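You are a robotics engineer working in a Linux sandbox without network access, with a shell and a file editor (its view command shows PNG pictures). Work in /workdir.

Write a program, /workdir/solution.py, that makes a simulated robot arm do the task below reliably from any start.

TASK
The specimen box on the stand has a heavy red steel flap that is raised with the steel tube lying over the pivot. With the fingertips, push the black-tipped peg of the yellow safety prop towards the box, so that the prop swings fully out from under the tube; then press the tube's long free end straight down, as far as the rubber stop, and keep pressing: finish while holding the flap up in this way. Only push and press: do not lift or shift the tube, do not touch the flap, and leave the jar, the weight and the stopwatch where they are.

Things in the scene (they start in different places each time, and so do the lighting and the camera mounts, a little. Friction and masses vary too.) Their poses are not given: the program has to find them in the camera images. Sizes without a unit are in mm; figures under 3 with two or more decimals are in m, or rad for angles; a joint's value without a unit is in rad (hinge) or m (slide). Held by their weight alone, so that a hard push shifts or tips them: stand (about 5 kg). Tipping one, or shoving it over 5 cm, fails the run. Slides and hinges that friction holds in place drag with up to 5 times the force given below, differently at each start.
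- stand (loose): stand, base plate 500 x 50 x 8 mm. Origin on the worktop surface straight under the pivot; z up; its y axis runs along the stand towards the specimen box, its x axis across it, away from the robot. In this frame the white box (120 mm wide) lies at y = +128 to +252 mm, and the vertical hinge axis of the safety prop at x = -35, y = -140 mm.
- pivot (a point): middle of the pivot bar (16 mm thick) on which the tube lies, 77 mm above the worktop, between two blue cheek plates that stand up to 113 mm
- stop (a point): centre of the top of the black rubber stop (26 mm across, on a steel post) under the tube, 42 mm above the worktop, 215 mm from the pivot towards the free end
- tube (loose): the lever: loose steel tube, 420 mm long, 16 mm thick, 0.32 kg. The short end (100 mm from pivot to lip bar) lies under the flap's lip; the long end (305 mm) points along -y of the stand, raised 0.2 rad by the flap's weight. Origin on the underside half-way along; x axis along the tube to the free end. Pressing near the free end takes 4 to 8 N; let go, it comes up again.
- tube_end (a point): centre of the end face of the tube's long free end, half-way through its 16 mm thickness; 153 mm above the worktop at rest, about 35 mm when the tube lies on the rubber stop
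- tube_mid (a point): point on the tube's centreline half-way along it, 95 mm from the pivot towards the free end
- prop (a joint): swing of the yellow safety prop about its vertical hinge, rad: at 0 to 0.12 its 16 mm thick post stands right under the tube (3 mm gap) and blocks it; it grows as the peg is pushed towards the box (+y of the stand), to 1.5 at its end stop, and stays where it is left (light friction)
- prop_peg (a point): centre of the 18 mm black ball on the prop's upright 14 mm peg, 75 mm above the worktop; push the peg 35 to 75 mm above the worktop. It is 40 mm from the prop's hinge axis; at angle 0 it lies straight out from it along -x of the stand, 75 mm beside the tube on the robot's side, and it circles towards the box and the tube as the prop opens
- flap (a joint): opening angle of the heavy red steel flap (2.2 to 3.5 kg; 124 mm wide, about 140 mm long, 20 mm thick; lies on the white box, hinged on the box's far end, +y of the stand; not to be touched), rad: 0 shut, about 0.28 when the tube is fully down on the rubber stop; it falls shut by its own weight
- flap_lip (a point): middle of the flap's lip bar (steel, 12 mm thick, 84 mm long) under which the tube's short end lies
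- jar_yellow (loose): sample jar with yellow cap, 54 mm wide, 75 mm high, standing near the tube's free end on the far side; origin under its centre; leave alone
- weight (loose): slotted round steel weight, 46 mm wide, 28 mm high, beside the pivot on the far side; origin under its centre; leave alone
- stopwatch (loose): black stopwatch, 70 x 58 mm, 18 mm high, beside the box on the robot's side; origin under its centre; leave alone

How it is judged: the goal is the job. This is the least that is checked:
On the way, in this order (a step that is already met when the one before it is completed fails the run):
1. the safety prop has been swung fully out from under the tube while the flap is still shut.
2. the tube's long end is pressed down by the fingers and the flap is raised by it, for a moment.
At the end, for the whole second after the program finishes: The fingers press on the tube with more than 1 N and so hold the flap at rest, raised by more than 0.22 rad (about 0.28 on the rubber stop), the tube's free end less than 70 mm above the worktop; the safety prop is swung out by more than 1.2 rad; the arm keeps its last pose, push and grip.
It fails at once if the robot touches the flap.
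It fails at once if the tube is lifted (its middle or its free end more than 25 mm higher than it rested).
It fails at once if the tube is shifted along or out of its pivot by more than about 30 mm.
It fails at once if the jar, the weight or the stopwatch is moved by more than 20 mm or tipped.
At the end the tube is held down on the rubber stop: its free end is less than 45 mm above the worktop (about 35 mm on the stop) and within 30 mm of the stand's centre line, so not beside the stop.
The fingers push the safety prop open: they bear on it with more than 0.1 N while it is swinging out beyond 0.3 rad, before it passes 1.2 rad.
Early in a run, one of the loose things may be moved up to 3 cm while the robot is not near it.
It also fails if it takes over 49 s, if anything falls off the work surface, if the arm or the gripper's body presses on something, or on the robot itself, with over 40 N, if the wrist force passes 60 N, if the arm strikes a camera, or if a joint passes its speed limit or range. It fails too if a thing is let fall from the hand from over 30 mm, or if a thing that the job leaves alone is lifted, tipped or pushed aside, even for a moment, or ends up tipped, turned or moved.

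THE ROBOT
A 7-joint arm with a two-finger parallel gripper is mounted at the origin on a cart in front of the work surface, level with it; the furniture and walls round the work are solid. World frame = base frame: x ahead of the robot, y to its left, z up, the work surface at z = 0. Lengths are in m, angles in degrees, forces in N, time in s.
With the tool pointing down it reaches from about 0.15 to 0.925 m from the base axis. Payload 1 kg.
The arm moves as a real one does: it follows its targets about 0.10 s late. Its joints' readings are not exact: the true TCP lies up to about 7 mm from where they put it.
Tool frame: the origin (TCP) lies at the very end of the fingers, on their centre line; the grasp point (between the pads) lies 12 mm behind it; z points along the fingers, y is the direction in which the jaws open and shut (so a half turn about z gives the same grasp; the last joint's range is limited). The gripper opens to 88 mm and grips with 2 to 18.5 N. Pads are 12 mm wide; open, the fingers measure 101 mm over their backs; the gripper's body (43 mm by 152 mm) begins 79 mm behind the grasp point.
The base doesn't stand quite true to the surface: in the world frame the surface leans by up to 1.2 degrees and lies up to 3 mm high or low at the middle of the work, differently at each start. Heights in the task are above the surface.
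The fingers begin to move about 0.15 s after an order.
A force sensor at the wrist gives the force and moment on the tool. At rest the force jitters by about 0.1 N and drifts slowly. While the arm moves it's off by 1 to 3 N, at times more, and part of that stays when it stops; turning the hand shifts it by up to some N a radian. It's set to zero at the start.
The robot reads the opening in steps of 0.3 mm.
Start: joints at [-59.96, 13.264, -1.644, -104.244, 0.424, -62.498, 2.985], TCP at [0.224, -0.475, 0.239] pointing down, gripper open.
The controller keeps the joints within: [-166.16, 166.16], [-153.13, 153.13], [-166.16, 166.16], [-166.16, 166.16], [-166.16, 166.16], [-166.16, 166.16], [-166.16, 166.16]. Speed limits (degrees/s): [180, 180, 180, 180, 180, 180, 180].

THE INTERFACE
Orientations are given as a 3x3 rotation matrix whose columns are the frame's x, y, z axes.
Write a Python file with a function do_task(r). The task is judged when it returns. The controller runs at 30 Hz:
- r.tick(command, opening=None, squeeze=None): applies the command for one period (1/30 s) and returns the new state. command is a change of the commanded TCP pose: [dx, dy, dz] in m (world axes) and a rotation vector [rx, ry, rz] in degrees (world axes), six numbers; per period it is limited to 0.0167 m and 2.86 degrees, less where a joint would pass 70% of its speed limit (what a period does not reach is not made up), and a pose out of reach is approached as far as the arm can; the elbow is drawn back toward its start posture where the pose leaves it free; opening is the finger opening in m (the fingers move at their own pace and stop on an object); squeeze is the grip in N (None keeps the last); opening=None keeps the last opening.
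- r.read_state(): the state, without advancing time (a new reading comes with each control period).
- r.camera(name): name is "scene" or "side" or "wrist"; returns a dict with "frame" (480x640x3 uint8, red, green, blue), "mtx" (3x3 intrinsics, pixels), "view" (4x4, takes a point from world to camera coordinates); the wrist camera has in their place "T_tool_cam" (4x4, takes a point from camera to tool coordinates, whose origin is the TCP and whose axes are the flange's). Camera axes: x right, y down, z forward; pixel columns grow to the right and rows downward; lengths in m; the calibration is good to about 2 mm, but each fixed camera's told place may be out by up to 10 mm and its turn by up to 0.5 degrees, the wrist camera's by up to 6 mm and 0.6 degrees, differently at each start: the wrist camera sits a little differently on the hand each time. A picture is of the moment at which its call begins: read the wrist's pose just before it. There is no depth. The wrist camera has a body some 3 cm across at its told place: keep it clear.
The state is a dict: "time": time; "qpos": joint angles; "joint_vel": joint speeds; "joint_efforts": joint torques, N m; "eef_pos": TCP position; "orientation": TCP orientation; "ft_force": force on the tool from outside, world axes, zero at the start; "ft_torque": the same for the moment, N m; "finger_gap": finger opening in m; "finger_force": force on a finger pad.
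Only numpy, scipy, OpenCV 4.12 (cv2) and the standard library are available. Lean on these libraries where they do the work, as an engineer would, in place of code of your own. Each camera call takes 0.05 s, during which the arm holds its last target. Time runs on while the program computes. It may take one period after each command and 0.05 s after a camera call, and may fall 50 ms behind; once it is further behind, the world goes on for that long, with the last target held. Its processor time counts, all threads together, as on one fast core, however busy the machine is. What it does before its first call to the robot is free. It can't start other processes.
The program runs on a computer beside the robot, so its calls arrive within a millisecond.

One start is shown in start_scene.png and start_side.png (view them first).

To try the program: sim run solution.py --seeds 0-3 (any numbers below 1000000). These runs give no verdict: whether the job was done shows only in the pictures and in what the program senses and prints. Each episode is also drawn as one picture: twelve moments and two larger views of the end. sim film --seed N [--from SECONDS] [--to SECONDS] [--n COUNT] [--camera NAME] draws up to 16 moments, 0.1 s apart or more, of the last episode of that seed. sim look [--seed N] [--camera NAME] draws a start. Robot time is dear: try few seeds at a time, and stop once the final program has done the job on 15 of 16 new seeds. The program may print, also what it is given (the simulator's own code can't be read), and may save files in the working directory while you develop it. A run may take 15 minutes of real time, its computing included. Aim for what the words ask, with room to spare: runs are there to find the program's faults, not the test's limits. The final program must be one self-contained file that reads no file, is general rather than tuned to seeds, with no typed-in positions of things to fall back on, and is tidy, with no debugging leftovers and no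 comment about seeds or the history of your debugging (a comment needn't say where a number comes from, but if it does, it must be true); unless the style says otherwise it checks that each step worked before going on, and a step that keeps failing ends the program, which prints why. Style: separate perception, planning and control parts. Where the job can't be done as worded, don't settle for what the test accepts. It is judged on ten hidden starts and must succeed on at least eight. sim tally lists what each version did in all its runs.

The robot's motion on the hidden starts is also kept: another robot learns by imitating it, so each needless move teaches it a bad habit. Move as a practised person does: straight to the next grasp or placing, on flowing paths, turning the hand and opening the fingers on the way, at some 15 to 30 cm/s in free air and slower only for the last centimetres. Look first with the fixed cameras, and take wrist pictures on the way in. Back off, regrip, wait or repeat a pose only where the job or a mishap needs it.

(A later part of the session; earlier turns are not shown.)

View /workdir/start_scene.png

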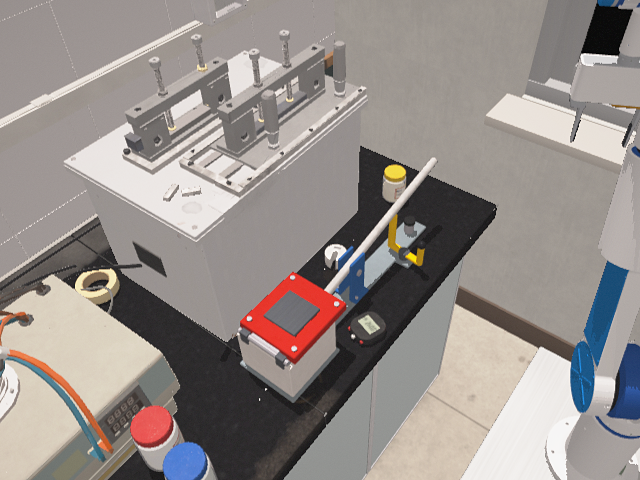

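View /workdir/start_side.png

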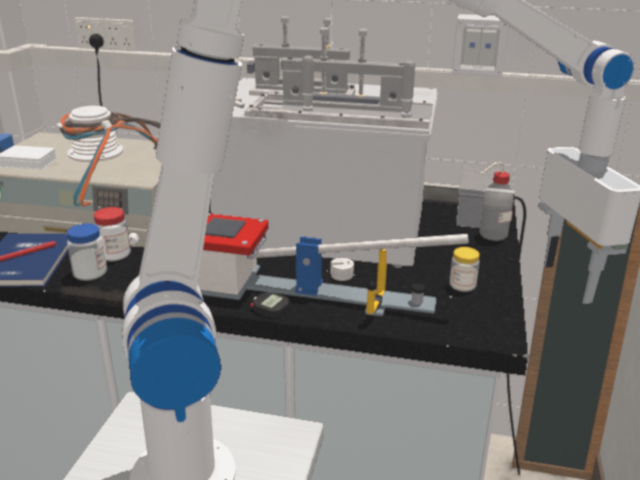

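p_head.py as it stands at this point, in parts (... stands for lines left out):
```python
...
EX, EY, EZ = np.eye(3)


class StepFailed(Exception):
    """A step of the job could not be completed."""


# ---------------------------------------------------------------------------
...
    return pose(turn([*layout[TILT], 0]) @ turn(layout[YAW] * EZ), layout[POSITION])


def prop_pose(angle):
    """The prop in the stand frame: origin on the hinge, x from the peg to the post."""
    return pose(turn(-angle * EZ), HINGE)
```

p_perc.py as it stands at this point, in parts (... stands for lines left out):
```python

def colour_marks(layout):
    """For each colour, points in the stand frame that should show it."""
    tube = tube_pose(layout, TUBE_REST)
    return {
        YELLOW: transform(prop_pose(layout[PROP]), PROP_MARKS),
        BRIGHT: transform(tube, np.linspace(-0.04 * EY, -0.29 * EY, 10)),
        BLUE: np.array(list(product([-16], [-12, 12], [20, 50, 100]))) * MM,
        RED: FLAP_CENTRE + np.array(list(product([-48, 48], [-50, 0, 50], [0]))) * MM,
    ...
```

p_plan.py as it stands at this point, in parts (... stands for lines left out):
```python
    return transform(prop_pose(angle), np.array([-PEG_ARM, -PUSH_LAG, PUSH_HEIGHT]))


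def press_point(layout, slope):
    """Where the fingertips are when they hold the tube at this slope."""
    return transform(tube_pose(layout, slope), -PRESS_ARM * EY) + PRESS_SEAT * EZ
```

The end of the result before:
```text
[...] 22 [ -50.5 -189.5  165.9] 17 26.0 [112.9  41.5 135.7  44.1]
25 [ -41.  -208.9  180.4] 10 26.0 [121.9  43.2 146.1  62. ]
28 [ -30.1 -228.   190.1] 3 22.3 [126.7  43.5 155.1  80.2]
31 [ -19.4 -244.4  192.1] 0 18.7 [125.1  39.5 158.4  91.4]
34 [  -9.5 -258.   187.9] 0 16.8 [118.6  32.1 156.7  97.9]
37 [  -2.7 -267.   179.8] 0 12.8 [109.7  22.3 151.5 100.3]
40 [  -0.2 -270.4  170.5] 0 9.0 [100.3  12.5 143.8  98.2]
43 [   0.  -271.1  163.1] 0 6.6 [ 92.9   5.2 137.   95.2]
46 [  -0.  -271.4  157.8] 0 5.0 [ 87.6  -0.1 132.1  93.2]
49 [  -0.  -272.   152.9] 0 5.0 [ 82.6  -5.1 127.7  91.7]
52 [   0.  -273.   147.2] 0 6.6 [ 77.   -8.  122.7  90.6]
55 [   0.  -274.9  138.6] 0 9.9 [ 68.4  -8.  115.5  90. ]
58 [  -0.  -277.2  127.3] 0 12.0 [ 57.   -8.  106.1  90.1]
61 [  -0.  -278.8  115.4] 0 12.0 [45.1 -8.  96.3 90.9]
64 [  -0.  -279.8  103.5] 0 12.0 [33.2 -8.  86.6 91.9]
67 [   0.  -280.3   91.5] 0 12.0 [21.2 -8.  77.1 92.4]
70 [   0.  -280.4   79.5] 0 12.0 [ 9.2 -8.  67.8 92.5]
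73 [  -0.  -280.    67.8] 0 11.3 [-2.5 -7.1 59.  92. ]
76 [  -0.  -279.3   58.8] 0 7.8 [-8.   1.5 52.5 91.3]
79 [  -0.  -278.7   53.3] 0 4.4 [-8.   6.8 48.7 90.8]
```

```bash
cd /workdir; python3 - <<'E'
s=open('p_head.py').read()
a=s.index("def prop_pose");
s=s[:a]+'''def lever_pose(layout):
    """The stand's frame, shifted and turned the little that puts the tube on its centre line."""
    return stand_pose(layout) @ pose(turn(layout[TUBE_TURN] * EZ), layout[TUBE_SIDE] * EX)


def prop_pose(angle):
    """The prop in the stand frame: origin on the hinge, x from the peg to the post."""
    return pose(turn(-angle * EZ), HINGE)


def tube_pose(slope):
    """The tube in the lever frame: origin on its axis over the pivot, free end along -y."""
    rotation = turn(-slope * EX)
    return pose(rotation, PIVOT + rotation[:, 2] * (PIVOT_RADIUS + TUBE_RADIUS))


def part_poses(layout):
    """World poses of the stand, the prop and the tube."""
    stand = stand_pose(layout)
    return np.array([stand, stand @ prop_pose(layout[PROP]),
                     lever_pose(layout) @ tube_pose(layout[TUBE_SLOPE])])

'''
s=s.replace('''class StepFailed(Exception):
    """A step of the job could not be completed."""
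''','''class StepFailed(Exception):
    """A step of the job did not work."""
''')
open('p_head.py','w').write(s)
s=open('p_perc.py').read()
s=s.replace("    tube = tube_pose(layout, TUBE_REST)\n","").replace("transform(tube, np.lin","transform(tube_pose(TUBE_REST), np.lin")
open('p_perc.py','w').write(s)
s=open('p_plan.py').read()
a=s.index("def press_point")
s=s[:a]+'''def press_point(slope):
    """Where the fingertips are when they hold the tube at this slope."""
    return transform(tube_pose(slope), -PRESS_ARM * EY) + PRESS_SEAT * EZ


TUBE_TOP = press_point(TUBE_REST)
FAR_VIEW = push_point(0) + np.array([-90, -135, 125]) * MM
NEAR_VIEW = push_point(0) + np.array([-35, -75, 70]) * MM
CHECK_VIEW = TUBE_TOP + np.array([-52, 85, 8]) * MM


def nearest_step(path, point):
    return np.linalg.norm(path[:, :3] - point, axis=1).argmin()


def plan_push(position, yaw):
    """Glide down behind the peg and carry on along its arc."""
    return timed_path([
        (position, yaw, FREE_SPEED),
        (NEAR_VIEW, PUSH_YAW, FREE_SPEED),
        (push_point(0) + np.array([-4, -24, 12]) * MM, PUSH_YAW, 0.12),
        *[(push_point(angle), PUSH_YAW, PUSH_SPEED) for angle in np.linspace(0, 1.25, 6)],
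        (push_point(PUSH_ANGLE), PUSH_YAW, 0.01)])


def plan_press(position, yaw):
    """Rise from the peg if still there, arch over to the tube and press it nearly to the stop."""
    rise = [(position + np.array([-12, -12, 35]) * MM, yaw, FREE_SPEED),
            (CHECK_VIEW, PUSH_YAW / 2, FREE_SPEED)]
    return timed_path([
        (position, yaw, FREE_SPEED),
        *(rise if position[2] < 2 * PUSH_HEIGHT else []),
        (TUBE_TOP + np.array([-16, 22, 36]) * MM, 0, FREE_SPEED),
        (TUBE_TOP + np.array([-1, 2, 20]) * MM, 0, 0.1),
        (TUBE_TOP + 5 * MM * EZ, 0, TOUCH_SPEED),
        (press_point(TUBE_REST - 0.015), 0, TOUCH_SPEED),
        *[(press_point(slope), 0, PRESS_SPEED) for slope in (0.12, 0, -0.1)],
        (press_point(TUBE_DOWN + 0.02), 0, FEEL_SPEED)])


def plan_release(position, yaw):
    """Let the tube come up again and go back to where the prop can be checked."""
    return timed_path([
        (position, yaw, PRESS_SPEED),
        ((position + TUBE_TOP) / 2 + 15 * MM * EZ, yaw, PRESS_SPEED),
        (TUBE_TOP + 30 * MM * EZ, yaw, PRESS_SPEED),
        (CHECK_VIEW, PUSH_YAW / 2, 0.01)])

'''
open('p_plan.py','w').write(s)
E
cat > p_ctl.py <<'E'

# ---------------------------------------------------------------------------
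# Control
# ---------------------------------------------------------------------------

ATTEMPTS = 3
SQUEEZE = 18.0
PROP_OPEN = 1.32            # least prop angle that is accepted as swung out
PUSH_LIMIT = 12.0           # force at which the push is broken off, N
PRESS_LIMIT = 22.0          # the same for the press
LEAST_LOAD = 2.0            # the tube pushes back with more than this
STOP_FORCE = 4.0            # pressed on the stop over and above the flap's load
STOP_TOLERANCE = 7 * MM     # how far from its expected height the stop may be felt


class Arm:
    """Moves the hand in a frame tied to the stand, easing in each new estimate of that frame."""

    EASING = 0.35

    def __init__(self, robot, perception):
        self.robot, self.perception = robot, perception
        self.state = robot.read_state()
        self.target = pose(self.state["orientation"], self.state["eef_pos"])
        self.eased = np.array([perception.layout, perception.layout])
        self.frame_of = stand_pose
        self.opening = None
        self.forces = [self.state["ft_force"]]

    def use_frame(self, frame_of):
        """Work in this frame from now on; returns the hand's position and yaw in it."""
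        self.frame_of = frame_of
        layout = self.eased[1]
        position = transform(np.linalg.inv(frame_of(layout)), self.target[:3, 3])
        heading = turn(-layout[YAW] * EZ) @ self.target[:3, :3] @ HAND_DOWN.T
        return position, np.arctan2(heading[1, 0], heading[0, 0])

    def step(self, row):
        """Command one row of a path."""
        self.eased[0] += self.EASING * (self.perception.layout - self.eased[0])
        self.eased[1] += self.EASING * (self.eased[0] - self.eased[1])
        layout = self.eased[1]
        shift = transform(self.frame_of(layout), row[:3]) - self.target[:3, 3]
        shift *= min(1, 15 * MM / (np.linalg.norm(shift) + 1e-9))
        wanted = turn((layout[YAW] + row[3]) * EZ) @ HAND_DOWN
        twist = Rotation.from_matrix(wanted @ self.target[:3, :3].T).as_rotvec()
        twist *= min(1, np.radians(2.5) / (np.linalg.norm(twist) + 1e-9))
        self.target = pose(turn(twist) @ self.target[:3, :3], self.target[:3, 3] + shift)
        self.state = self.robot.tick(np.r_[shift, np.degrees(twist)], self.opening, SQUEEZE)
        self.forces.append(self.state["ft_force"])

    def follow(self, path, force_limit):
        """Follow a path; False if it was broken off because the wrist force passed the limit."""
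        for row in path:
            self.step(row)
            if np.linalg.norm(self.force(2)) > force_limit:
                return False
        return True

    def force(self, periods):
        """The wrist force over the last few periods."""
        return np.median(self.forces[-periods:], axis=0)

    def height(self):
        """Measured height of the fingertips in the working frame."""
        frame = self.frame_of(self.eased[1])
        return transform(np.linalg.inv(frame), self.state["eef_pos"])[2]


def travel(arm, path):
    """Follow a stretch of path on which nothing should be met."""
    if not arm.follow(path, PUSH_LIMIT):
        raise StepFailed("the hand met something in free air")


def confirm_layout(arm, row, search):
    """Take a wrist picture, and if it is unclear, stay at this row of the path for another."""
    if arm.perception.look(search):
        return
    arm.follow([row] * 8, np.inf)
    if not arm.perception.look(search=True):
        raise StepFailed("the wrist camera cannot make out the stand")


def push_prop(arm):
    """Swing the prop out, looking at the stand on the way in."""
    arm.opening = 0.0
    path = plan_push(*arm.use_frame(stand_pose))
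    far, near, touch = (nearest_step(path, point) + 1
                        for point in (FAR_VIEW, NEAR_VIEW, push_point(0)))
    travel(arm, path[:far])
    arm.perception.look(search=True)
    travel(arm, path[far:near])
    confirm_layout(arm, path[near - 1], search=True)
    travel(arm, path[near:touch])
    arm.follow(path[touch:], PUSH_LIMIT)


def seat_on_stop(arm, row, unloaded):
    """Feel for the rubber stop from this row down, and end pressing steadily on it."""
    row = row.copy()
    expected = press_point(TUBE_DOWN)[2]
    flap_load = arm.force(12)[2]
    if flap_load - unloaded < LEAST_LOAD:
        raise StepFailed("the fingers are not on the tube")
    for k in range(60):
        row[2] -= np.clip(0.1 * MM * (flap_load + STOP_FORCE - arm.force(2)[2]), -0.5 * MM, 0.5 * MM)
        arm.step(row)
        if row[2] < expected - 0.012: break
    print("seat", unloaded, flap_load, arm.force(5), (arm.height() - expected) / MM)


def press_tube(arm):
    """Check the prop on the way to the tube, then press the tube down and keep it there."""
    path = plan_press(*arm.use_frame(lever_pose))
    check = nearest_step(path, CHECK_VIEW) + 1
    above = nearest_step(path, TUBE_TOP + 3 * MM * EZ)
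    arm.follow(path[:check], np.inf)
    confirm_layout(arm, path[check - 1], search=False)
    if arm.perception.layout[PROP] < PROP_OPEN:
        raise StepFailed(f"the prop has swung only {arm.perception.layout[PROP]:.2f} rad")
    arm.opening = PRESS_GAP
    travel(arm, path[check:above])
    unloaded = arm.force(8)[2]
    try:
        if not arm.follow(path[above:], PRESS_LIMIT):
            raise StepFailed("the tube is blocked above the stop")
        seat_on_stop(arm, path[-1], unloaded)
    except StepFailed:
        arm.follow(plan_release(*arm.use_frame(lever_pose)), np.inf)
        raise


def do_task(r):
    try:
        arm = Arm(r, Perception(r))
    except StepFailed as reason:
        print(f"Stopped: {reason}.")
        return
    for attempt in range(1, ATTEMPTS + 1):
        try:
            if arm.perception.layout[PROP] < PROP_OPEN:
                push_prop(arm)
            press_tube(arm)
        except StepFailed as reason:
            print(f"Attempt {attempt} failed: {reason}.")
        else:
            print(f"Done: prop at {arm.perception.layout[PROP]:.2f} rad, tube held on the stop.")
            return
    print("Stopped: no attempt worked.")
E
cat > p_dbg.py <<'E'

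import pickle,glob,time as _t
_do=do_task
def do_task(r):
    LOG=[];PICS=[];np.set_printoptions(precision=1,suppress=True,linewidth=200)
    st=Arm.step;lk=Perception.look
    def step(self,row):
        st(self,row);s=self.state
        LOG.append(np.r_[s['time'],row[:3]*1e3,transform(np.linalg.inv(self.frame_of(self.eased[1])),s['eef_pos'])*1e3,s['ft_force'],s['finger_gap']*1e3,s['eef_pos']*1e3,s['ft_torque']]);step.arm=self
    class R:
        def __getattr__(s,n): return getattr(r,n)
        def camera(s,n):
            q=r.read_state();c=r.camera(n);PICS.append(dict(name=n,s=q,c=c));return c
    def look(self,search):
        t=_t.process_time();ok=lk(self,search);PICS[-1].update(L=self.layout.copy(),mount=self.mount,ok=ok);print(f"look t={PICS[-1]['s']['time']:.2f}",ok,show(self.layout),round(_t.process_time()-t,3));return ok
    Arm.step=step;Perception.look=look
    try:_do(R())
    finally:
        print('end',r.read_state()['time'])
        for i in range(30):
            s=r.tick(np.zeros(6));LOG.append(np.r_[s['time'],LOG[-1][1:4],transform(np.linalg.inv(step.arm.frame_of(step.arm.eased[1])),s['eef_pos'])*1e3,s['ft_force'],s['finger_gap']*1e3,s['eef_pos']*1e3,s['ft_torque']])
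        print('after',LOG[-30][4:11],LOG[-1][4:11])
        for n in('scene','side','wrist'):R().camera(n)
        k=len(glob.glob('/workdir/d/r*.pkl'));print('log',k);pickle.dump((np.array(LOG),PICS),open(f'/workdir/d/r{k}.pkl','wb'))
E
cat > mk.sh <<'E'
cat p_head.py p_perc.py p_plan.py p_ctl.py > solution.py; cat solution.py dv.py p_dbg.py > dev.py
E
sh mk.sh; sim run dev.py --seeds 1; python3 -c "
import pickle,numpy as np;np.set_printoptions(precision=2,suppress=True,linewidth=200,threshold=99999);l=pickle.load(open('d/r0.pkl','rb'))[0];v=np.r_[0,np.linalg.norm(np.diff(l[:,11:14],axis=0),axis=1)/np.diff(l[:,0])];print(np.c_[l[:,:11],v][:-20])"
```

```text
seed 1: ran (10.48 s)
  peaks (forces smoothed over 0.04 s; joint_speed as a share of its limit): {'wrist_N': 12.35, 'joint_speed': 0.27}
  printed:
    look t=0.98 False hinge [ 464.3 -214.9   60. ] press [ 494.7 -347.3  148.3] tilt/yaw [ 0.  0. -2.] prop 0.060 side 0.0 turn 0.00 slope 0.2000 0.067
    look t=1.40 True hinge [ 458.5 -219.7   60.7] press [ 490.5 -352.9  147.4] tilt/yaw [ 0.5  1.1 -2.2] prop 0.106 side 0.0 turn 0.12 slope 0.2005 0.11
    look t=3.98 True hinge [ 459.  -220.2   63.1] press [ 490.3 -352.5  151.1] tilt/yaw [-0.1  1.3 -2.4] prop 1.327 side 0.0 turn -0.05 slope 0.2004 0.081
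    seat 0.3829349992054136 5.904652155285774 [-0.4  1.8  9.8] 1.7920228230948811
    Done: prop at 1.33 rad, tube held on the stop.
    end 8.0333
    after [   2.9 -279.4   46.4   -0.4    1.9    9.7    6.9] [   2.9 -279.4   46.4   -0.2    1.5    9.7    6.9]
    log 0
seed 1 drawn, picture: /workdir/pics/film_10_1.png
1 run
[[   0.18 -265.9  -407.18  237.93 -266.32 -407.64  238.13    0.07    0.08    0.05   88.2     0.  ]
 [   0.22 -265.3  -406.54  237.65 -266.32 -407.65  238.18    0.06    0.15    0.02   88.2     1.33]
 [   0.25 -264.09 -405.24  237.1  -266.17 -407.8   238.3     0.09   -0.06   -0.35   88.2     7.31]
 [   0.28 -262.35 -403.37  236.29 -265.81 -407.65  238.28    0.17   -0.11    0.25   88.2    11.61]
 [   0.32 -260.12 -400.97  235.26 -265.28 -407.09  238.03   -0.31    0.08    0.76   87.3    24.22]
 [   0.35 -257.4  -398.04  234.   -264.28 -405.9   237.47   -0.5    -0.09    0.63   84.     49.69]
 [   0.38 -254.17 -394.57  232.51 -262.62 -404.02  236.6    -1.06   -0.77    0.04   79.2    79.66]
 [   0.42 -250.46 -390.57  230.78 -260.3  -401.5   235.48   -0.43    0.25    0.77   73.8   108.17]
 [   0.45 -246.25 -386.04  228.8  -257.36 -398.37  234.1    -0.94   -0.05    0.31   67.8   135.23]
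 [   0.48 -241.55 -380.98  226.58 -253.87 -394.68  232.5     0.18    0.94    0.66   61.8   159.77]
 [   0.52 -236.37 -375.39  224.1  -249.87 -390.46  230.67   -1.09    0.94    1.18   55.8   182.53]
 [   0.55 -230.85 -369.43  221.42 -245.39 -385.72  228.62    0.43    1.69    1.15   49.5   205.57]
 [   0.58 -225.32 -363.45  218.69 -240.45 -380.47  226.33    0.31    2.34    0.87   43.2   227.02]
 [   0.62 -219.81 -357.48  215.91 -235.15 -374.8   223.86   -1.21    1.1    -0.5    36.9   244.  ]
 [   0.65 -214.31 -351.52  213.07 -229.67 -368.88  221.24    0.11    0.25   -1.51   30.9   254.44]
 [   0.68 -208.84 -345.58  210.16 -224.12 -362.87  218.54   -0.16    0.77   -1.27   24.6   258.81]
 [   0.72 -203.4  -339.64  207.19 -218.57 -356.82  215.77    0.71    0.04   -1.91   18.3   259.43]
 [   0.75 -197.98 -333.72  204.13 -213.04 -350.78  212.94    0.59    0.89   -2.46   12.    260.16]
 [   0.78 -192.6  -327.81  200.99 -207.54 -344.78  210.04    0.22    0.24   -1.23    6.3   259.45]
 [   0.82 -187.25 -321.93  197.75 -202.07 -338.81  207.08   -0.26    0.75   -0.84    3.    258.09]
 [   0.85 -181.94 -316.07  194.41 -196.65 -332.86  204.22   -0.8    -0.53   -0.63    1.5   256.64]
 [   0.88 -176.67 -310.23  190.96 -191.26 -326.95  201.42   -0.6     0.15    0.03    0.9   254.61]
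 [   0.92 -171.45 -304.42  187.39 -185.89 -321.09  198.53   -0.94    0.52   -0.63    0.6   253.26]
 [   0.95 -166.29 -298.64  183.69 -180.55 -315.26  195.43    0.32    0.32    0.07    0.6   254.93]
 [   0.98 -161.19 -292.9   179.86 -175.27 -309.45  192.11    0.8    -0.31    0.13    0.6   255.99]
 [   1.07 -156.15 -287.19  175.88 -164.16 -296.19  184.15   -0.77    0.54   -0.11    0.6   228.22]
 [   1.1  -151.18 -281.54  171.75 -161.2  -293.08  181.87   -1.21    0.12   -0.      0.6   146.24]
 [   1.13 -146.29 -275.93  167.46 -157.86 -289.94  179.34   -1.17    0.18   -0.21    0.6   157.08]
 [   1.17 -141.49 -270.38  162.99 -153.97 -286.02  176.21   -1.59   -0.9    -1.28    0.6   189.95]
 [   1.2  -136.78 -264.9   158.36 -149.64 -281.3   172.5    -0.03   -0.01   -0.4     0.6   222.52]
 [   1.23 -132.18 -259.48  153.54 -145.06 -276.05  168.34   -0.41    0.63    0.27    0.6   243.43]
 [   1.27 -127.68 -254.15  148.53 -140.39 -270.58  163.88    0.6     1.      0.55    0.6   253.56]
 [   1.3  -123.31 -248.9   143.33 -135.72 -265.07  159.2    -0.53    0.23    2.15    0.6   258.48]
 [   1.33 -119.06 -243.75  137.93 -131.12 -259.62  154.33    1.34    0.17    1.1     0.6   259.41]
 [   1.37 -114.96 -238.7   132.33 -126.62 -254.25  149.28    1.25    1.      1.53    0.6   258.4 ]
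 [   1.4  -111.   -233.76  126.53 -122.23 -248.99  144.06    1.23    0.8    -0.42    0.6   258.66]
 [   1.48 -107.24 -228.99  120.6  -113.07 -236.53  131.68    1.13    1.24    0.28    0.6   228.63]
 [   1.52 -103.77 -224.49  114.77 -110.07 -232.99  128.04    0.22   -0.42    0.57    0.6   146.99]
 [   1.55 -100.58 -220.19  109.12 -106.78 -229.8   124.22   -0.04    0.68    0.57    0.6   150.83]
 [   1.58  -97.65 -216.05  103.7  -103.45 -226.27  119.79   -0.27    1.31   -0.89    0.6   173.37]
 [   1.62  -94.94 -212.04   98.54 -100.37 -222.49  114.82   -0.94    1.92   -1.17    0.6   189.64]
 [   1.65  -92.45 -208.12   93.68  -97.58 -218.56  109.58   -0.76    1.88   -0.33    0.6   199.73]
 [   1.68  -90.16 -204.29   89.13  -95.02 -214.57  104.31   -0.34    0.29    0.01    0.6   202.29]
 [   1.72  -88.04 -200.55   84.91  -92.59 -210.58   99.2    -0.69   -0.33   -0.45    0.6   199.39]
 [   1.75  -86.1  -196.91   81.01  -90.28 -206.6    94.34   -0.43    0.62   -0.73    0.6   195.01]
 [   1.78  -84.31 -193.36   77.44  -88.1  -202.71   89.8    -0.84    0.89    0.55    0.6   186.96]
 [   1.82  -82.68 -189.93   74.18  -86.13 -199.01   85.58    0.41    1.35    0.71    0.6   174.85]
 [   1.85  -81.18 -186.63   71.24  -84.38 -195.49   81.68    0.76    0.8     2.23    0.6   164.02]
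 [   1.88  -79.82 -183.48   68.58  -82.81 -192.14   78.1    -0.41    1.14    1.37    0.6   153.24]
 [   1.92  -78.58 -180.48   66.2   -81.41 -188.93   74.82    0.41    0.23    0.9     0.6   142.64]
 [   1.95  -77.45 -177.56   64.03  -80.11 -185.83   71.84    1.4     1.     -0.57    0.6   133.98]
 [   1.98  -76.45 -174.68   62.05  -78.9  -182.86   69.16   -0.26    0.33    0.33    0.6   125.17]
 [   2.02  -75.61 -171.83   60.28  -77.78 -179.96   66.73   -0.11    0.25   -0.4     0.6   117.48]
 [   2.05  -74.97 -169.02   58.73  -76.75 -177.14   64.55    0.02    0.47    0.18    0.6   111.47]
 [   2.08  -74.56 -166.25   57.43  -75.85 -174.35   62.58    1.08    0.96   -0.19    0.6   105.62]
 [   2.12  -74.39 -163.55   56.4   -75.13 -171.61   60.84   -0.09    0.53   -0.43    0.6    99.61]
 [   2.15  -74.48 -160.97   55.64  -74.61 -168.91   59.33    0.35    1.33   -0.49    0.6    94.1 ]
 [   2.18  -74.79 -158.54   55.14  -74.3  -166.22   58.05    0.87    0.9    -0.61    0.6    89.81]
 [   2.22  -75.31 -156.27   54.88  -74.23 -163.56   57.04    1.1     0.25   -0.89    0.6    85.06]
 [   2.25  -75.97 -154.06   54.8   -74.4  -161.02   56.18    1.49    0.63   -0.33    0.6    80.74]
 [   2.28  -76.7  -151.86   54.82  -74.87 -158.55   55.29    1.11    0.57    0.67    0.6    80.  ]
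 [   2.32  -77.4  -149.66   54.9   -75.52 -156.2    54.66    0.94    0.55    0.26    0.6    75.58]
 [   2.35  -78.   -147.43   54.99  -76.24 -153.96   54.36    0.12    0.47    0.25    0.6    71.11]
 [   2.38  -78.43 -145.16   55.04  -76.48 -152.47   54.5     0.76   -1.07    0.14    0.6    45.4 ]
 [   2.42  -78.66 -142.86   55.05  -76.9  -150.79   54.81    1.32   -2.86   -0.68    0.6    52.73]
 [   2.45  -78.73 -140.55   55.04  -77.22 -148.85   55.1     1.46   -2.98   -1.18    0.6    59.71]
 [   2.48  -78.66 -138.24   55.02  -77.55 -146.68   55.32    1.76   -2.26   -1.66    0.6    66.2 ]
 [   2.52  -78.47 -135.94   55.    -77.86 -144.37   55.46    0.71   -2.12    0.18    0.6    69.99]
 [   2.55  -78.17 -133.64   54.99  -78.1  -141.98   55.52    0.56   -2.02   -0.9     0.6    72.06]
 [   2.58  -77.78 -131.37   54.99  -78.25 -139.55   55.53    0.6    -1.45   -0.2     0.6    73.22]
 [   2.62  -77.27 -129.11   54.99  -78.32 -137.12   55.5     0.58   -2.03    1.44    0.6    72.7 ]
 [   2.65  -76.64 -126.89   55.    -78.21 -134.7    55.47    0.16   -1.86    1.04    0.6    72.77]
 [   2.68  -75.89 -124.7    55.    -77.99 -132.29   55.42   -0.48   -2.72    1.27    0.6    72.85]
 [   2.72  -75.03 -122.56   55.    -77.48 -129.93   55.38   -0.04   -2.71    0.66    0.6    72.19]
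 [   2.75  -74.04 -120.46   55.    -76.83 -127.61   55.36   -0.37   -2.47    1.03    0.6    72.42]
 [   2.78  -72.95 -118.43   55.    -76.01 -125.35   55.34   -0.42   -1.94    1.3     0.6    72.16]
 [   2.82  -71.76 -116.45   55.    -75.1  -123.15   55.34   -0.7    -2.65    0.76    0.6    71.37]
 [   2.85  -70.47 -114.53   55.    -74.23 -120.96   55.35    0.08   -2.54    0.05    0.6    70.66]
 [   2.88  -69.08 -112.68   55.    -73.38 -118.8    55.36   -0.8    -2.08    0.19    0.6    69.6 ]
 [   2.92  -67.6  -110.91   55.    -72.45 -116.72   55.41   -1.11   -2.93   -0.67    0.6    68.22]
 [   2.95  -66.01 -109.23   55.    -71.27 -114.78   55.49   -1.6    -2.96   -0.53    0.6    68.24]
 [   2.98  -64.33 -107.65   55.    -69.93 -112.97   55.55   -1.2    -2.83   -0.96    0.6    67.86]
 [   3.02  -62.65 -106.27   55.    -68.36 -111.3    55.59   -0.67   -3.04   -1.13    0.6    68.69]
 [   3.05  -61.13 -105.12   55.    -66.64 -109.76   55.61   -0.69   -3.95   -1.43    0.6    69.14]
 [   3.08  -59.82 -104.2    55.    -64.86 -108.38   55.61   -0.93   -3.39   -1.47    0.6    67.72]
 [   3.12  -58.71 -103.44   55.    -63.12 -107.17   55.61   -0.21   -3.74   -0.61    0.6    63.47]
 [   3.15  -57.86 -102.87   55.    -61.55 -105.45   55.55   -0.06   -0.19    0.48    0.6    70.01]
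 [   3.18  -57.31 -102.51   55.    -60.37 -104.28   55.44   -1.52   -1.87    0.29    0.6    49.83]
 [   3.22  -56.82 -102.18   55.    -59.31 -103.43   55.34   -0.92   -1.56    0.17    0.6    41.05]
 [   3.25  -57.25 -102.21   55.55  -58.68 -102.71   55.28   -0.91   -1.13   -0.19    0.6    30.98]
 [   3.28  -57.59 -102.45   56.42  -58.13 -102.32   55.3    -1.02   -1.31   -0.19    0.6    20.28]
 [   3.32  -58.27 -102.92   58.13  -57.97 -102.13   55.48   -1.39   -1.39   -0.46    0.6     9.13]
 [   3.35  -59.23 -103.59   60.54  -58.15 -102.08   55.71   -1.2    -1.46   -0.88    0.6     8.86]
 [   3.38  -60.45 -104.47   63.65  -58.61 -101.96   56.41   -0.38   -0.45   -1.25    0.6    25.41]
 [   3.42  -61.92 -105.58   67.46  -59.18 -102.     57.93    0.79    0.43   -0.02    0.6    48.6 ]
 [   3.45  -63.59 -106.97   71.96  -59.79 -102.23   60.4     0.17    0.69    0.23    0.6    76.69]
 [   3.48  -65.39 -108.72   77.15  -60.65 -102.91   63.77    0.97    0.58   -0.96    0.6   106.32]
 [   3.52  -67.23 -110.94   83.02  -61.86 -104.06   67.92   -1.65    0.38   -0.29    0.6   134.13]
 [   3.55  -68.92 -113.82   89.51  -63.38 -105.69   72.79   -0.17    0.94   -1.41    0.6   160.64]
 [   3.58  -70.16 -117.42   96.23  -65.05 -107.72   78.26   -0.31    0.04   -1.95    0.6   182.48]
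 [   3.62  -70.84 -121.73  103.01  -66.68 -110.21   84.26    0.62    0.08   -1.81    0.6   200.59]
 [   3.65  -70.92 -126.76  109.8   -68.05 -113.26   90.67    0.19    0.69   -2.19    0.6   216.9 ]
 [   3.68  -70.41 -132.29  116.39  -68.99 -116.95   97.35   -0.83    0.49   -2.18    0.6   230.83]
 [   3.72  -69.39 -138.14  122.63  -69.4  -121.31  104.15    0.33    0.75   -0.2     0.6   242.33]
 [   3.75  -67.95 -144.2   128.57  -69.24 -126.3   110.93    2.37    0.9    -0.16    0.6   252.79]
 [   3.78  -66.14 -150.43  134.25  -68.55 -131.79  117.53    1.07    1.79    0.48    0.6   258.69]
 [   3.82  -64.05 -156.75  139.72  -67.42 -137.64  123.87    1.15    0.43   -0.53    0.6   260.42]
 [   3.85  -61.72 -163.14  145.01  -65.9  -143.73  129.91    0.71    1.16   -1.55    0.6   261.56]
 [   3.88  -59.2  -169.56  150.18  -64.08 -149.97  135.68   -0.76   -0.15   -0.88    0.6   260.89]
 [   3.92  -56.52 -175.99  155.25  -61.99 -156.29  141.52   -2.31    0.95   -2.2     0.6   265.27]
 [   3.95  -53.73 -182.4   160.29  -59.64 -162.69  147.23   -2.72   -0.43   -3.91    0.6   267.1 ]
 [   3.98  -50.84 -188.78  165.31  -57.1  -169.12  152.71   -1.17    1.1    -0.93    0.6   265.01]
 [   4.07  -47.86 -195.13  170.31  -50.42 -183.92  163.86    0.57    0.62    0.63    0.6   237.76]
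 [   4.1   -44.74 -201.53  175.17  -49.15 -187.49  166.33   -0.55    0.38   -0.43    0.6   141.45]
 [   4.13  -41.43 -208.02  179.77  -47.96 -191.1   168.99   -0.02    1.14   -0.1     0.6   145.  ]
 [   4.17  -37.88 -214.65  183.96  -45.9  -195.71  172.44   -0.74    0.75   -0.36    0.6   188.07]
 [   4.2   -34.23 -221.12  187.38  -43.02 -201.3   176.61   -0.74   -0.35   -0.02    1.2   230.23]
 [   4.23  -30.63 -227.2   189.86  -39.55 -207.58  181.04    0.45   -0.55   -1.11    3.9   255.92]
 [   4.27  -27.05 -232.96  191.46  -35.78 -214.13  185.25    1.49   -0.57    0.52    5.4   260.78]
 [   4.3   -23.49 -238.43  192.22  -31.95 -220.6   188.83    1.49    0.13   -0.01    6.3   251.29]
 [   4.33  -19.98 -243.61  192.2   -28.18 -226.8   191.56   -0.67   -0.88    1.86    6.6   233.04]
 [   4.37  -16.56 -248.47  191.49  -24.52 -232.64  193.35    1.09   -0.7     3.13    6.9   213.24]
 [   4.4   -13.19 -253.08  190.15  -20.96 -238.11  194.24   -0.66    0.55    2.22    6.9   197.5 ]
 [   4.43  -10.01 -257.34  188.28  -17.5  -243.23  194.29   -0.14   -0.42    1.07    6.9   185.41]
 [   4.47   -7.21 -261.03  185.99  -14.39 -248.35  193.64    0.05    0.34    0.06    6.9   180.18]
 [   4.5    -4.85 -264.13  183.35  -11.62 -253.39  192.37   -0.21    0.59    1.29    6.9   176.48]
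 [   4.53   -2.95 -266.63  180.39   -8.91 -257.88  190.52    0.78   -0.19    0.71    6.9   166.88]
 [   4.57   -1.55 -268.49  177.16   -6.66 -261.45  188.08    0.65   -0.27    0.74    6.9   145.74]
 [   4.6    -0.72 -269.64  174.02   -4.51 -264.43  185.09    0.8    -0.8     1.25    6.9   141.91]
 [   4.63   -0.29 -270.28  171.07   -2.79 -266.69  181.72    1.69   -0.21    0.23    6.9   132.22]
 [   4.67   -0.09 -270.65  168.32   -1.58 -268.28  178.2     0.56   -0.98   -0.68    6.9   120.93]
 [   4.7    -0.01 -270.87  165.82   -0.84 -269.31  174.78    0.43   -1.09   -1.18    6.9   109.56]
 [   4.73    0.01 -271.03  163.58   -0.1  -270.2   171.93    0.23    0.03    0.75    6.9    92.53]
 [   4.77    0.01 -271.15  161.6     0.53 -270.91  169.35    0.12   -0.35    0.23    6.9    82.24]
 [   4.8    -0.   -271.27  159.86    0.75 -271.27  166.94   -0.13   -0.04    0.53    6.9    73.22]
 [   4.83   -0.01 -271.41  158.21    0.75 -271.45  164.71   -0.17    0.1     0.34    6.9    67.24]
 [   4.87   -0.01 -271.57  156.56    0.67 -271.56  162.67    0.09    0.12    0.13    6.9    61.27]
 [   4.9    -0.01 -271.76  154.91    0.54 -271.64  160.8    -0.44    0.01    0.21    6.9    56.48]
 [   4.93   -0.   -271.97  153.27    0.45 -271.76  159.04   -0.7    -0.2     0.04    6.9    52.94]
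 [   4.97   -0.   -272.22  151.63    0.43 -271.94  157.34   -0.52   -0.97    0.22    6.9    51.04]
 [   5.      0.   -272.51  149.87    0.43 -272.17  155.71   -0.93   -0.51    1.9     6.9    49.5 ]
 [   5.03    0.   -272.9   147.8     0.57 -272.49  154.44   -1.07    0.87    5.74    6.9    39.68]
 [   5.07    0.01 -273.4   145.38    0.99 -272.85  153.32   -1.5     1.39    5.86    6.9    37.3 ]
 [   5.1     0.01 -274.01  142.61    1.38 -273.26  151.88   -1.01    2.21    5.96    6.9    46.5 ]
 [   5.13    0.   -274.72  139.51    1.69 -273.74  149.98   -0.23    1.75    6.37    6.9    59.68]
 [   5.17    0.   -275.5   136.05    1.92 -274.29  147.67   -0.89    1.24    6.41    6.9    71.33]
 [   5.2    -0.   -276.31  132.25    2.09 -274.92  144.97   -0.87    1.63    6.16    6.9    83.31]
 [   5.23   -0.   -277.03  128.34    2.23 -275.59  141.88    0.      2.81    5.34    6.9    94.99]
 [   5.27   -0.   -277.67  124.41    2.32 -276.3   138.45   -0.01    1.61    4.72    6.9   105.16]
 [   5.3    -0.   -278.22  120.47    2.35 -277.01  134.74   -0.72    0.64    6.03    6.9   113.36]
 [   5.33   -0.   -278.7   116.53    2.34 -277.7   130.86   -1.04    0.81    5.49    6.9   118.31]
 [   5.37   -0.   -279.1   112.57    2.3  -278.34  126.9    -0.54    0.67    5.2     6.9   120.05]
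 [   5.4    -0.   -279.44  108.61    2.27 -278.93  122.91   -0.64    0.34    4.67    6.9   121.16]
 [   5.43   -0.   -279.73  104.64    2.24 -279.46  118.91    0.06    0.7     4.24    6.9   121.08]
 [   5.47   -0.   -279.96  100.67    2.22 -279.94  114.93   -0.43    0.85    5.37    6.9   120.18]
 [   5.5     0.   -280.16   96.7     2.21 -280.34  110.95   -0.35    0.2     5.42    6.9   120.19]
 [   5.53    0.   -280.31   92.72    2.2  -280.68  106.97    0.44    0.9     5.95    6.9   119.73]
 [   5.57    0.   -280.41   88.75    2.21 -280.96  103.01    1.86    1.4     6.29    6.9   118.98]
 [   5.6     0.   -280.46   84.77    2.22 -281.2    99.06   -0.33    1.67    4.98    6.9   118.95]
 [   5.63    0.   -280.45   80.79    2.23 -281.41   95.11    0.36    1.68    5.79    6.9   118.76]
 [   5.67    0.   -280.38   76.82    2.23 -281.55   91.15    0.06    0.19    5.46    6.9   118.46]
 [   5.7     0.   -280.24   72.84    2.24 -281.64   87.2    -0.72    0.36    5.1     6.9   118.75]
 [   5.73   -0.   -280.03   68.98    2.26 -281.67   83.25   -0.7     1.81    5.89    6.9   118.64]
 [   5.77   -0.   -279.8    65.47    2.26 -281.65   79.32   -0.2     1.03    5.74    6.9   117.68]
 [   5.8    -0.   -279.55   62.31    2.25 -281.57   75.46    0.11    0.53    5.71    6.9   115.83]
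 [   5.83   -0.   -279.31   59.51    2.21 -281.45   71.78    0.02    0.41    6.14    6.9   110.76]
 [   5.87   -0.   -279.08   57.08    2.16 -281.29   68.34    0.08    0.28    6.16    6.9   102.97]
 [   5.9    -0.   -278.88   54.99    2.11 -281.11   65.22   -0.9     0.88    5.92    6.9    93.75]
 [   5.93   -0.   -278.71   53.26    2.08 -280.92   62.45   -0.23    0.46    6.03    6.9    83.48]
 [   5.97   -0.   -278.58   51.89    2.06 -280.74   60.03   -1.35    0.11    5.89    6.9    72.59]
 [   6.     -0.   -278.48   50.89    2.05 -280.56   57.98   -1.22   -0.57    6.8     6.9    61.84]
 [   6.03   -0.   -278.41   50.17    2.05 -280.41   56.29   -0.24   -0.37    7.12    6.9    50.99]
 [   6.07   -0.   -278.41   49.88    2.06 -280.28   54.95    0.28   -0.15    7.17    6.9    40.19]
 [   6.1    -0.   -278.41   49.6     2.06 -280.19   53.97   -0.25    0.61    6.7     6.9    29.76]
 [   6.13   -0.   -278.41   49.3     2.09 -280.12   53.29    0.07    0.74    6.44    6.9    20.44]
 [   6.17   -0.   -278.41   48.97    2.13 -280.08   52.83   -0.29    0.38    6.59    6.9    13.81]
 [   6.2    -0.   -278.41   48.63    2.2  -280.05   52.5    -0.62    0.96    6.88    6.9    10.16]
 [   6.23   -0.   -278.41   48.31    2.25 -280.03   52.21   -0.59    1.06    6.73    6.9     8.91]
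 [   6.27   -0.   -278.41   48.      2.29 -280.     51.92   -0.66    0.87    7.02    6.9     8.88]
 [   6.3    -0.   -278.41   47.7     2.32 -279.97   51.62   -0.47    0.79    6.58    6.9     8.98]
 [   6.33   -0.   -278.41   47.39    2.34 -279.94   51.33   -0.83    1.06    6.53    6.9     8.99]
 [   6.37   -0.   -278.41   47.05    2.37 -279.91   51.02   -0.84    0.87    6.5     6.9     9.17]
 [   6.4    -0.   -278.41   46.72    2.39 -279.88   50.71   -0.65    1.18    7.11    6.9     9.37]
 [   6.43   -0.   -278.41   46.41    2.41 -279.84   50.39   -0.31    1.38    7.1     6.9     9.66]
 [   6.47   -0.   -278.41   46.12    2.43 -279.81   50.07   -0.49    1.06    6.7     6.9     9.68]
 [   6.5    -0.   -278.41   45.82    2.44 -279.77   49.75   -0.26    0.75    6.74    6.9     9.71]
 [   6.53   -0.   -278.41   45.51    2.46 -279.74   49.44   -0.31    1.09    6.87    6.9     9.38]
 [   6.57   -0.   -278.41   45.2     2.47 -279.7    49.14   -0.33    1.35    6.96    6.9     9.23]
 [   6.6    -0.   -278.41   44.9     2.49 -279.67   48.83   -0.17    1.26    6.75    6.9     9.27]
 [   6.63   -0.   -278.41   44.59    2.51 -279.63   48.52   -0.06    1.1     7.07    6.9     9.41]
 [   6.67   -0.   -278.41   44.29    2.53 -279.6    48.21   -0.36    1.03    7.44    6.9     9.17]
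 [   6.7    -0.   -278.41   44.03    2.54 -279.56   47.91   -0.63    0.7     7.31    6.9     9.37]
 [   6.73   -0.   -278.41   43.77    2.56 -279.53   47.61   -0.41    0.85    7.41    6.9     9.  ]
 [   6.77   -0.   -278.41   43.52    2.57 -279.49   47.32   -0.26    1.07    7.33    6.9     8.8 ]
 [   6.8    -0.   -278.41   43.27    2.58 -279.46   47.05   -0.37    1.5     6.65    6.9     8.22]
 [   6.83   -0.   -278.41   42.97    2.59 -279.43   46.78   -0.29    1.52    6.95    6.9     7.94]
 [   6.87   -0.   -278.41   42.66    2.62 -279.42   46.6    -0.17    1.86    8.46    6.9     5.54]
 [   6.9    -0.   -278.41   42.44    2.67 -279.42   46.49   -0.62    1.99    9.34    6.9     3.58]
 [   6.93   -0.   -278.41   42.34    2.75 -279.43   46.42   -0.97    2.34   10.02    6.9     3.23]
 [   6.97   -0.   -278.41   42.32    2.82 -279.43   46.37   -0.86    2.45   10.88    6.9     2.59]
 [   7.     -0.   -278.41   42.38    2.87 -279.44   46.34   -0.86    2.5    10.97    6.9     1.8 ]
 [   7.03   -0.   -278.41   42.48    2.9  -279.44   46.32   -0.75    2.54   11.22    6.9     1.05]
 [   7.07   -0.   -278.41   42.6     2.91 -279.43   46.3    -0.89    2.59   11.43    6.9     0.61]
 [   7.1    -0.   -278.41   42.74    2.93 -279.43   46.28   -1.04    2.61   11.67    6.9     0.75]
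 [   7.13   -0.   -278.41   42.9     2.95 -279.43   46.27   -1.16    2.78   11.99    6.9     0.89]
 [   7.17   -0.   -278.41   43.1     2.99 -279.44   46.26   -1.11    2.68   11.85    6.9     1.12]
 [   7.2    -0.   -278.41   43.3     3.01 -279.44   46.25   -1.33    2.71   12.06    6.9     0.68]
 [   7.23   -0.   -278.41   43.5     3.05 -279.44   46.24   -1.15    2.65   12.13    6.9     1.25]
 [   7.27   -0.   -278.41   43.72    3.04 -279.43   46.23   -1.02    2.54   12.23    6.9     0.34]
 [   7.3    -0.   -278.41   43.95    3.02 -279.43   46.23   -1.02    2.38   11.92    6.9     0.65]
 [   7.33   -0.   -278.41   44.17    3.   -279.42   46.28   -0.93    2.33   11.32    6.9     1.58]
 [   7.37   -0.   -278.41   44.34    2.98 -279.42   46.34   -0.9     2.06   10.7     6.9     1.88]
 [   7.4    -0.   -278.41   44.45    2.97 -279.43   46.39   -0.5     1.84    9.9     6.9     1.71]
 [   7.43   -0.   -278.41   44.49    2.95 -279.42   46.43   -0.38    1.89    9.61    6.9     1.25]
 [   7.47   -0.   -278.41   44.47    2.95 -279.43   46.46   -0.42    1.66    9.36    6.9     0.85]
 [   7.5    -0.   -278.41   44.43    2.94 -279.43   46.47   -0.54    1.84    9.18    6.9     0.27]
 [   7.53   -0.   -278.41   44.37    2.95 -279.43   46.46   -0.53    1.76    8.9     6.9     0.11]
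 [   7.57   -0.   -278.41   44.28    2.93 -279.43   46.44   -0.66    1.75    9.32    6.9     0.89]
 [   7.6    -0.   -278.41   44.2     2.93 -279.42   46.43   -0.42    1.86    9.55    6.9     0.44]
 [   7.63   -0.   -278.41   44.16    2.93 -279.42   46.41   -0.52    1.97    9.69    6.9     0.58]
 [   7.67   -0.   -278.41   44.13    2.94 -279.42   46.39   -0.52    1.72    9.9     6.9     0.48]
 [   7.7    -0.   -278.41   44.12    2.94 -279.42   46.38   -0.46    1.78   10.02    6.9     0.33]
 [   7.73   -0.   -278.41   44.12    2.95 -279.42   46.38   -0.55    2.     10.17    6.9     0.22]
 [   7.77   -0.   -278.41   44.14    2.94 -279.42   46.37   -0.55    1.95   10.13    6.9     0.1 ]
 [   7.8    -0.   -278.41   44.17    2.94 -279.42   46.37   -0.62    1.88   10.29    6.9     0.04]
 [   7.83   -0.   -278.41   44.2     2.94 -279.41   46.38   -0.55    1.86    9.99    6.9     0.23]
 [   7.87   -0.   -278.41   44.22    2.94 -279.42   46.39   -0.53    1.87   10.04    6.9     0.28]
 [   7.9    -0.   -278.41   44.23    2.94 -279.42   46.39   -0.49    1.82    9.84    6.9     0.14]
 [   7.93   -0.   -278.41   44.23    2.93 -279.42   46.4    -0.39    1.87    9.87    6.9     0.19]
 [   7.97   -0.   -278.41   44.23    2.94 -279.41   46.4    -0.29    1.75    9.78    6.9     0.2 ]
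 [   8.     -0.   -278.41   44.22    2.93 -279.42   46.4    -0.43    1.87    9.89    6.9     0.15]
 [   8.03   -0.   -278.41   44.21    2.93 -279.41   46.4    -0.39    1.68    9.77    6.9     0.13]
 [   8.07   -0.   -278.41   44.21    2.93 -279.42   46.4    -0.39    1.91    9.74    6.9     0.18]
 [   8.1    -0.   -278.41   44.21    2.93 -279.41   46.4    -0.44    1.74    9.88    6.9     0.15]
 [   8.13   -0.   -278.41   44.21    2.93 -279.42   46.4    -0.43    1.85    9.75    6.9     0.09]
 [   8.17   -0.   -278.41   44.21    2.93 -279.41   46.4    -0.42    1.82    9.79    6.9     0.06]
 [   8.2    -0.   -278.41   44.21    2.93 -279.41   46.4    -0.32    1.86    9.72    6.9     0.06]
 [   8.23   -0.   -278.41   44.21    2.93 -279.41   46.39   -0.33    1.86    9.67    6.9     0.13]
 [   8.27   -0.   -278.41   44.21    2.93 -279.41   46.4    -0.41    1.73    9.59    6.9     0.16]
 [   8.3    -0.   -278.41   44.21    2.93 -279.41   46.4    -0.4     1.73    9.85    6.9     0.03]
 [   8.33   -0.   -278.41   44.21    2.93 -279.41   46.4    -0.35    1.73    9.78    6.9     0.12]
 [   8.37   -0.   -278.41   44.21    2.93 -279.41   46.4    -0.51    1.72    9.9     6.9     0.08]]
```

View /workdir/pics/film_10_1.png

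```bash
cd /workdir; cat > v.py <<'E'
import pickle,sys
exec(open('solution.py').read()+open('dv.py').read())
rows=[]
for k in sys.argv[1:]:
    l,P=pickle.load(open(f'd/r{k}.pkl','rb'));ims=[]
    for p in [p for p in P if 'L' in p][:3]:
        s=p['s'];tool=pose(s['orientation'],s['eef_pos']);v=View(p['c']['frame'],p['c']['mtx'],np.linalg.inv(tool@p['mount']))
        ims.append(draw(v,p['L'],tool,s['finger_gap'],1)[0][:,:480])
    ims.append(P[-1]['c']['frame'][:,140:520,::-1]);ims.append(cv2.resize(P[-2]['c']['frame'][130:370,330:500,::-1],None,fx=2,fy=2,interpolation=cv2.INTER_CUBIC))
    rows.append(np.hstack(ims))
cv2.imwrite('d/z.png',np.vstack(rows))
E
python3 v.py 0
```

View /workdir/d/z.png

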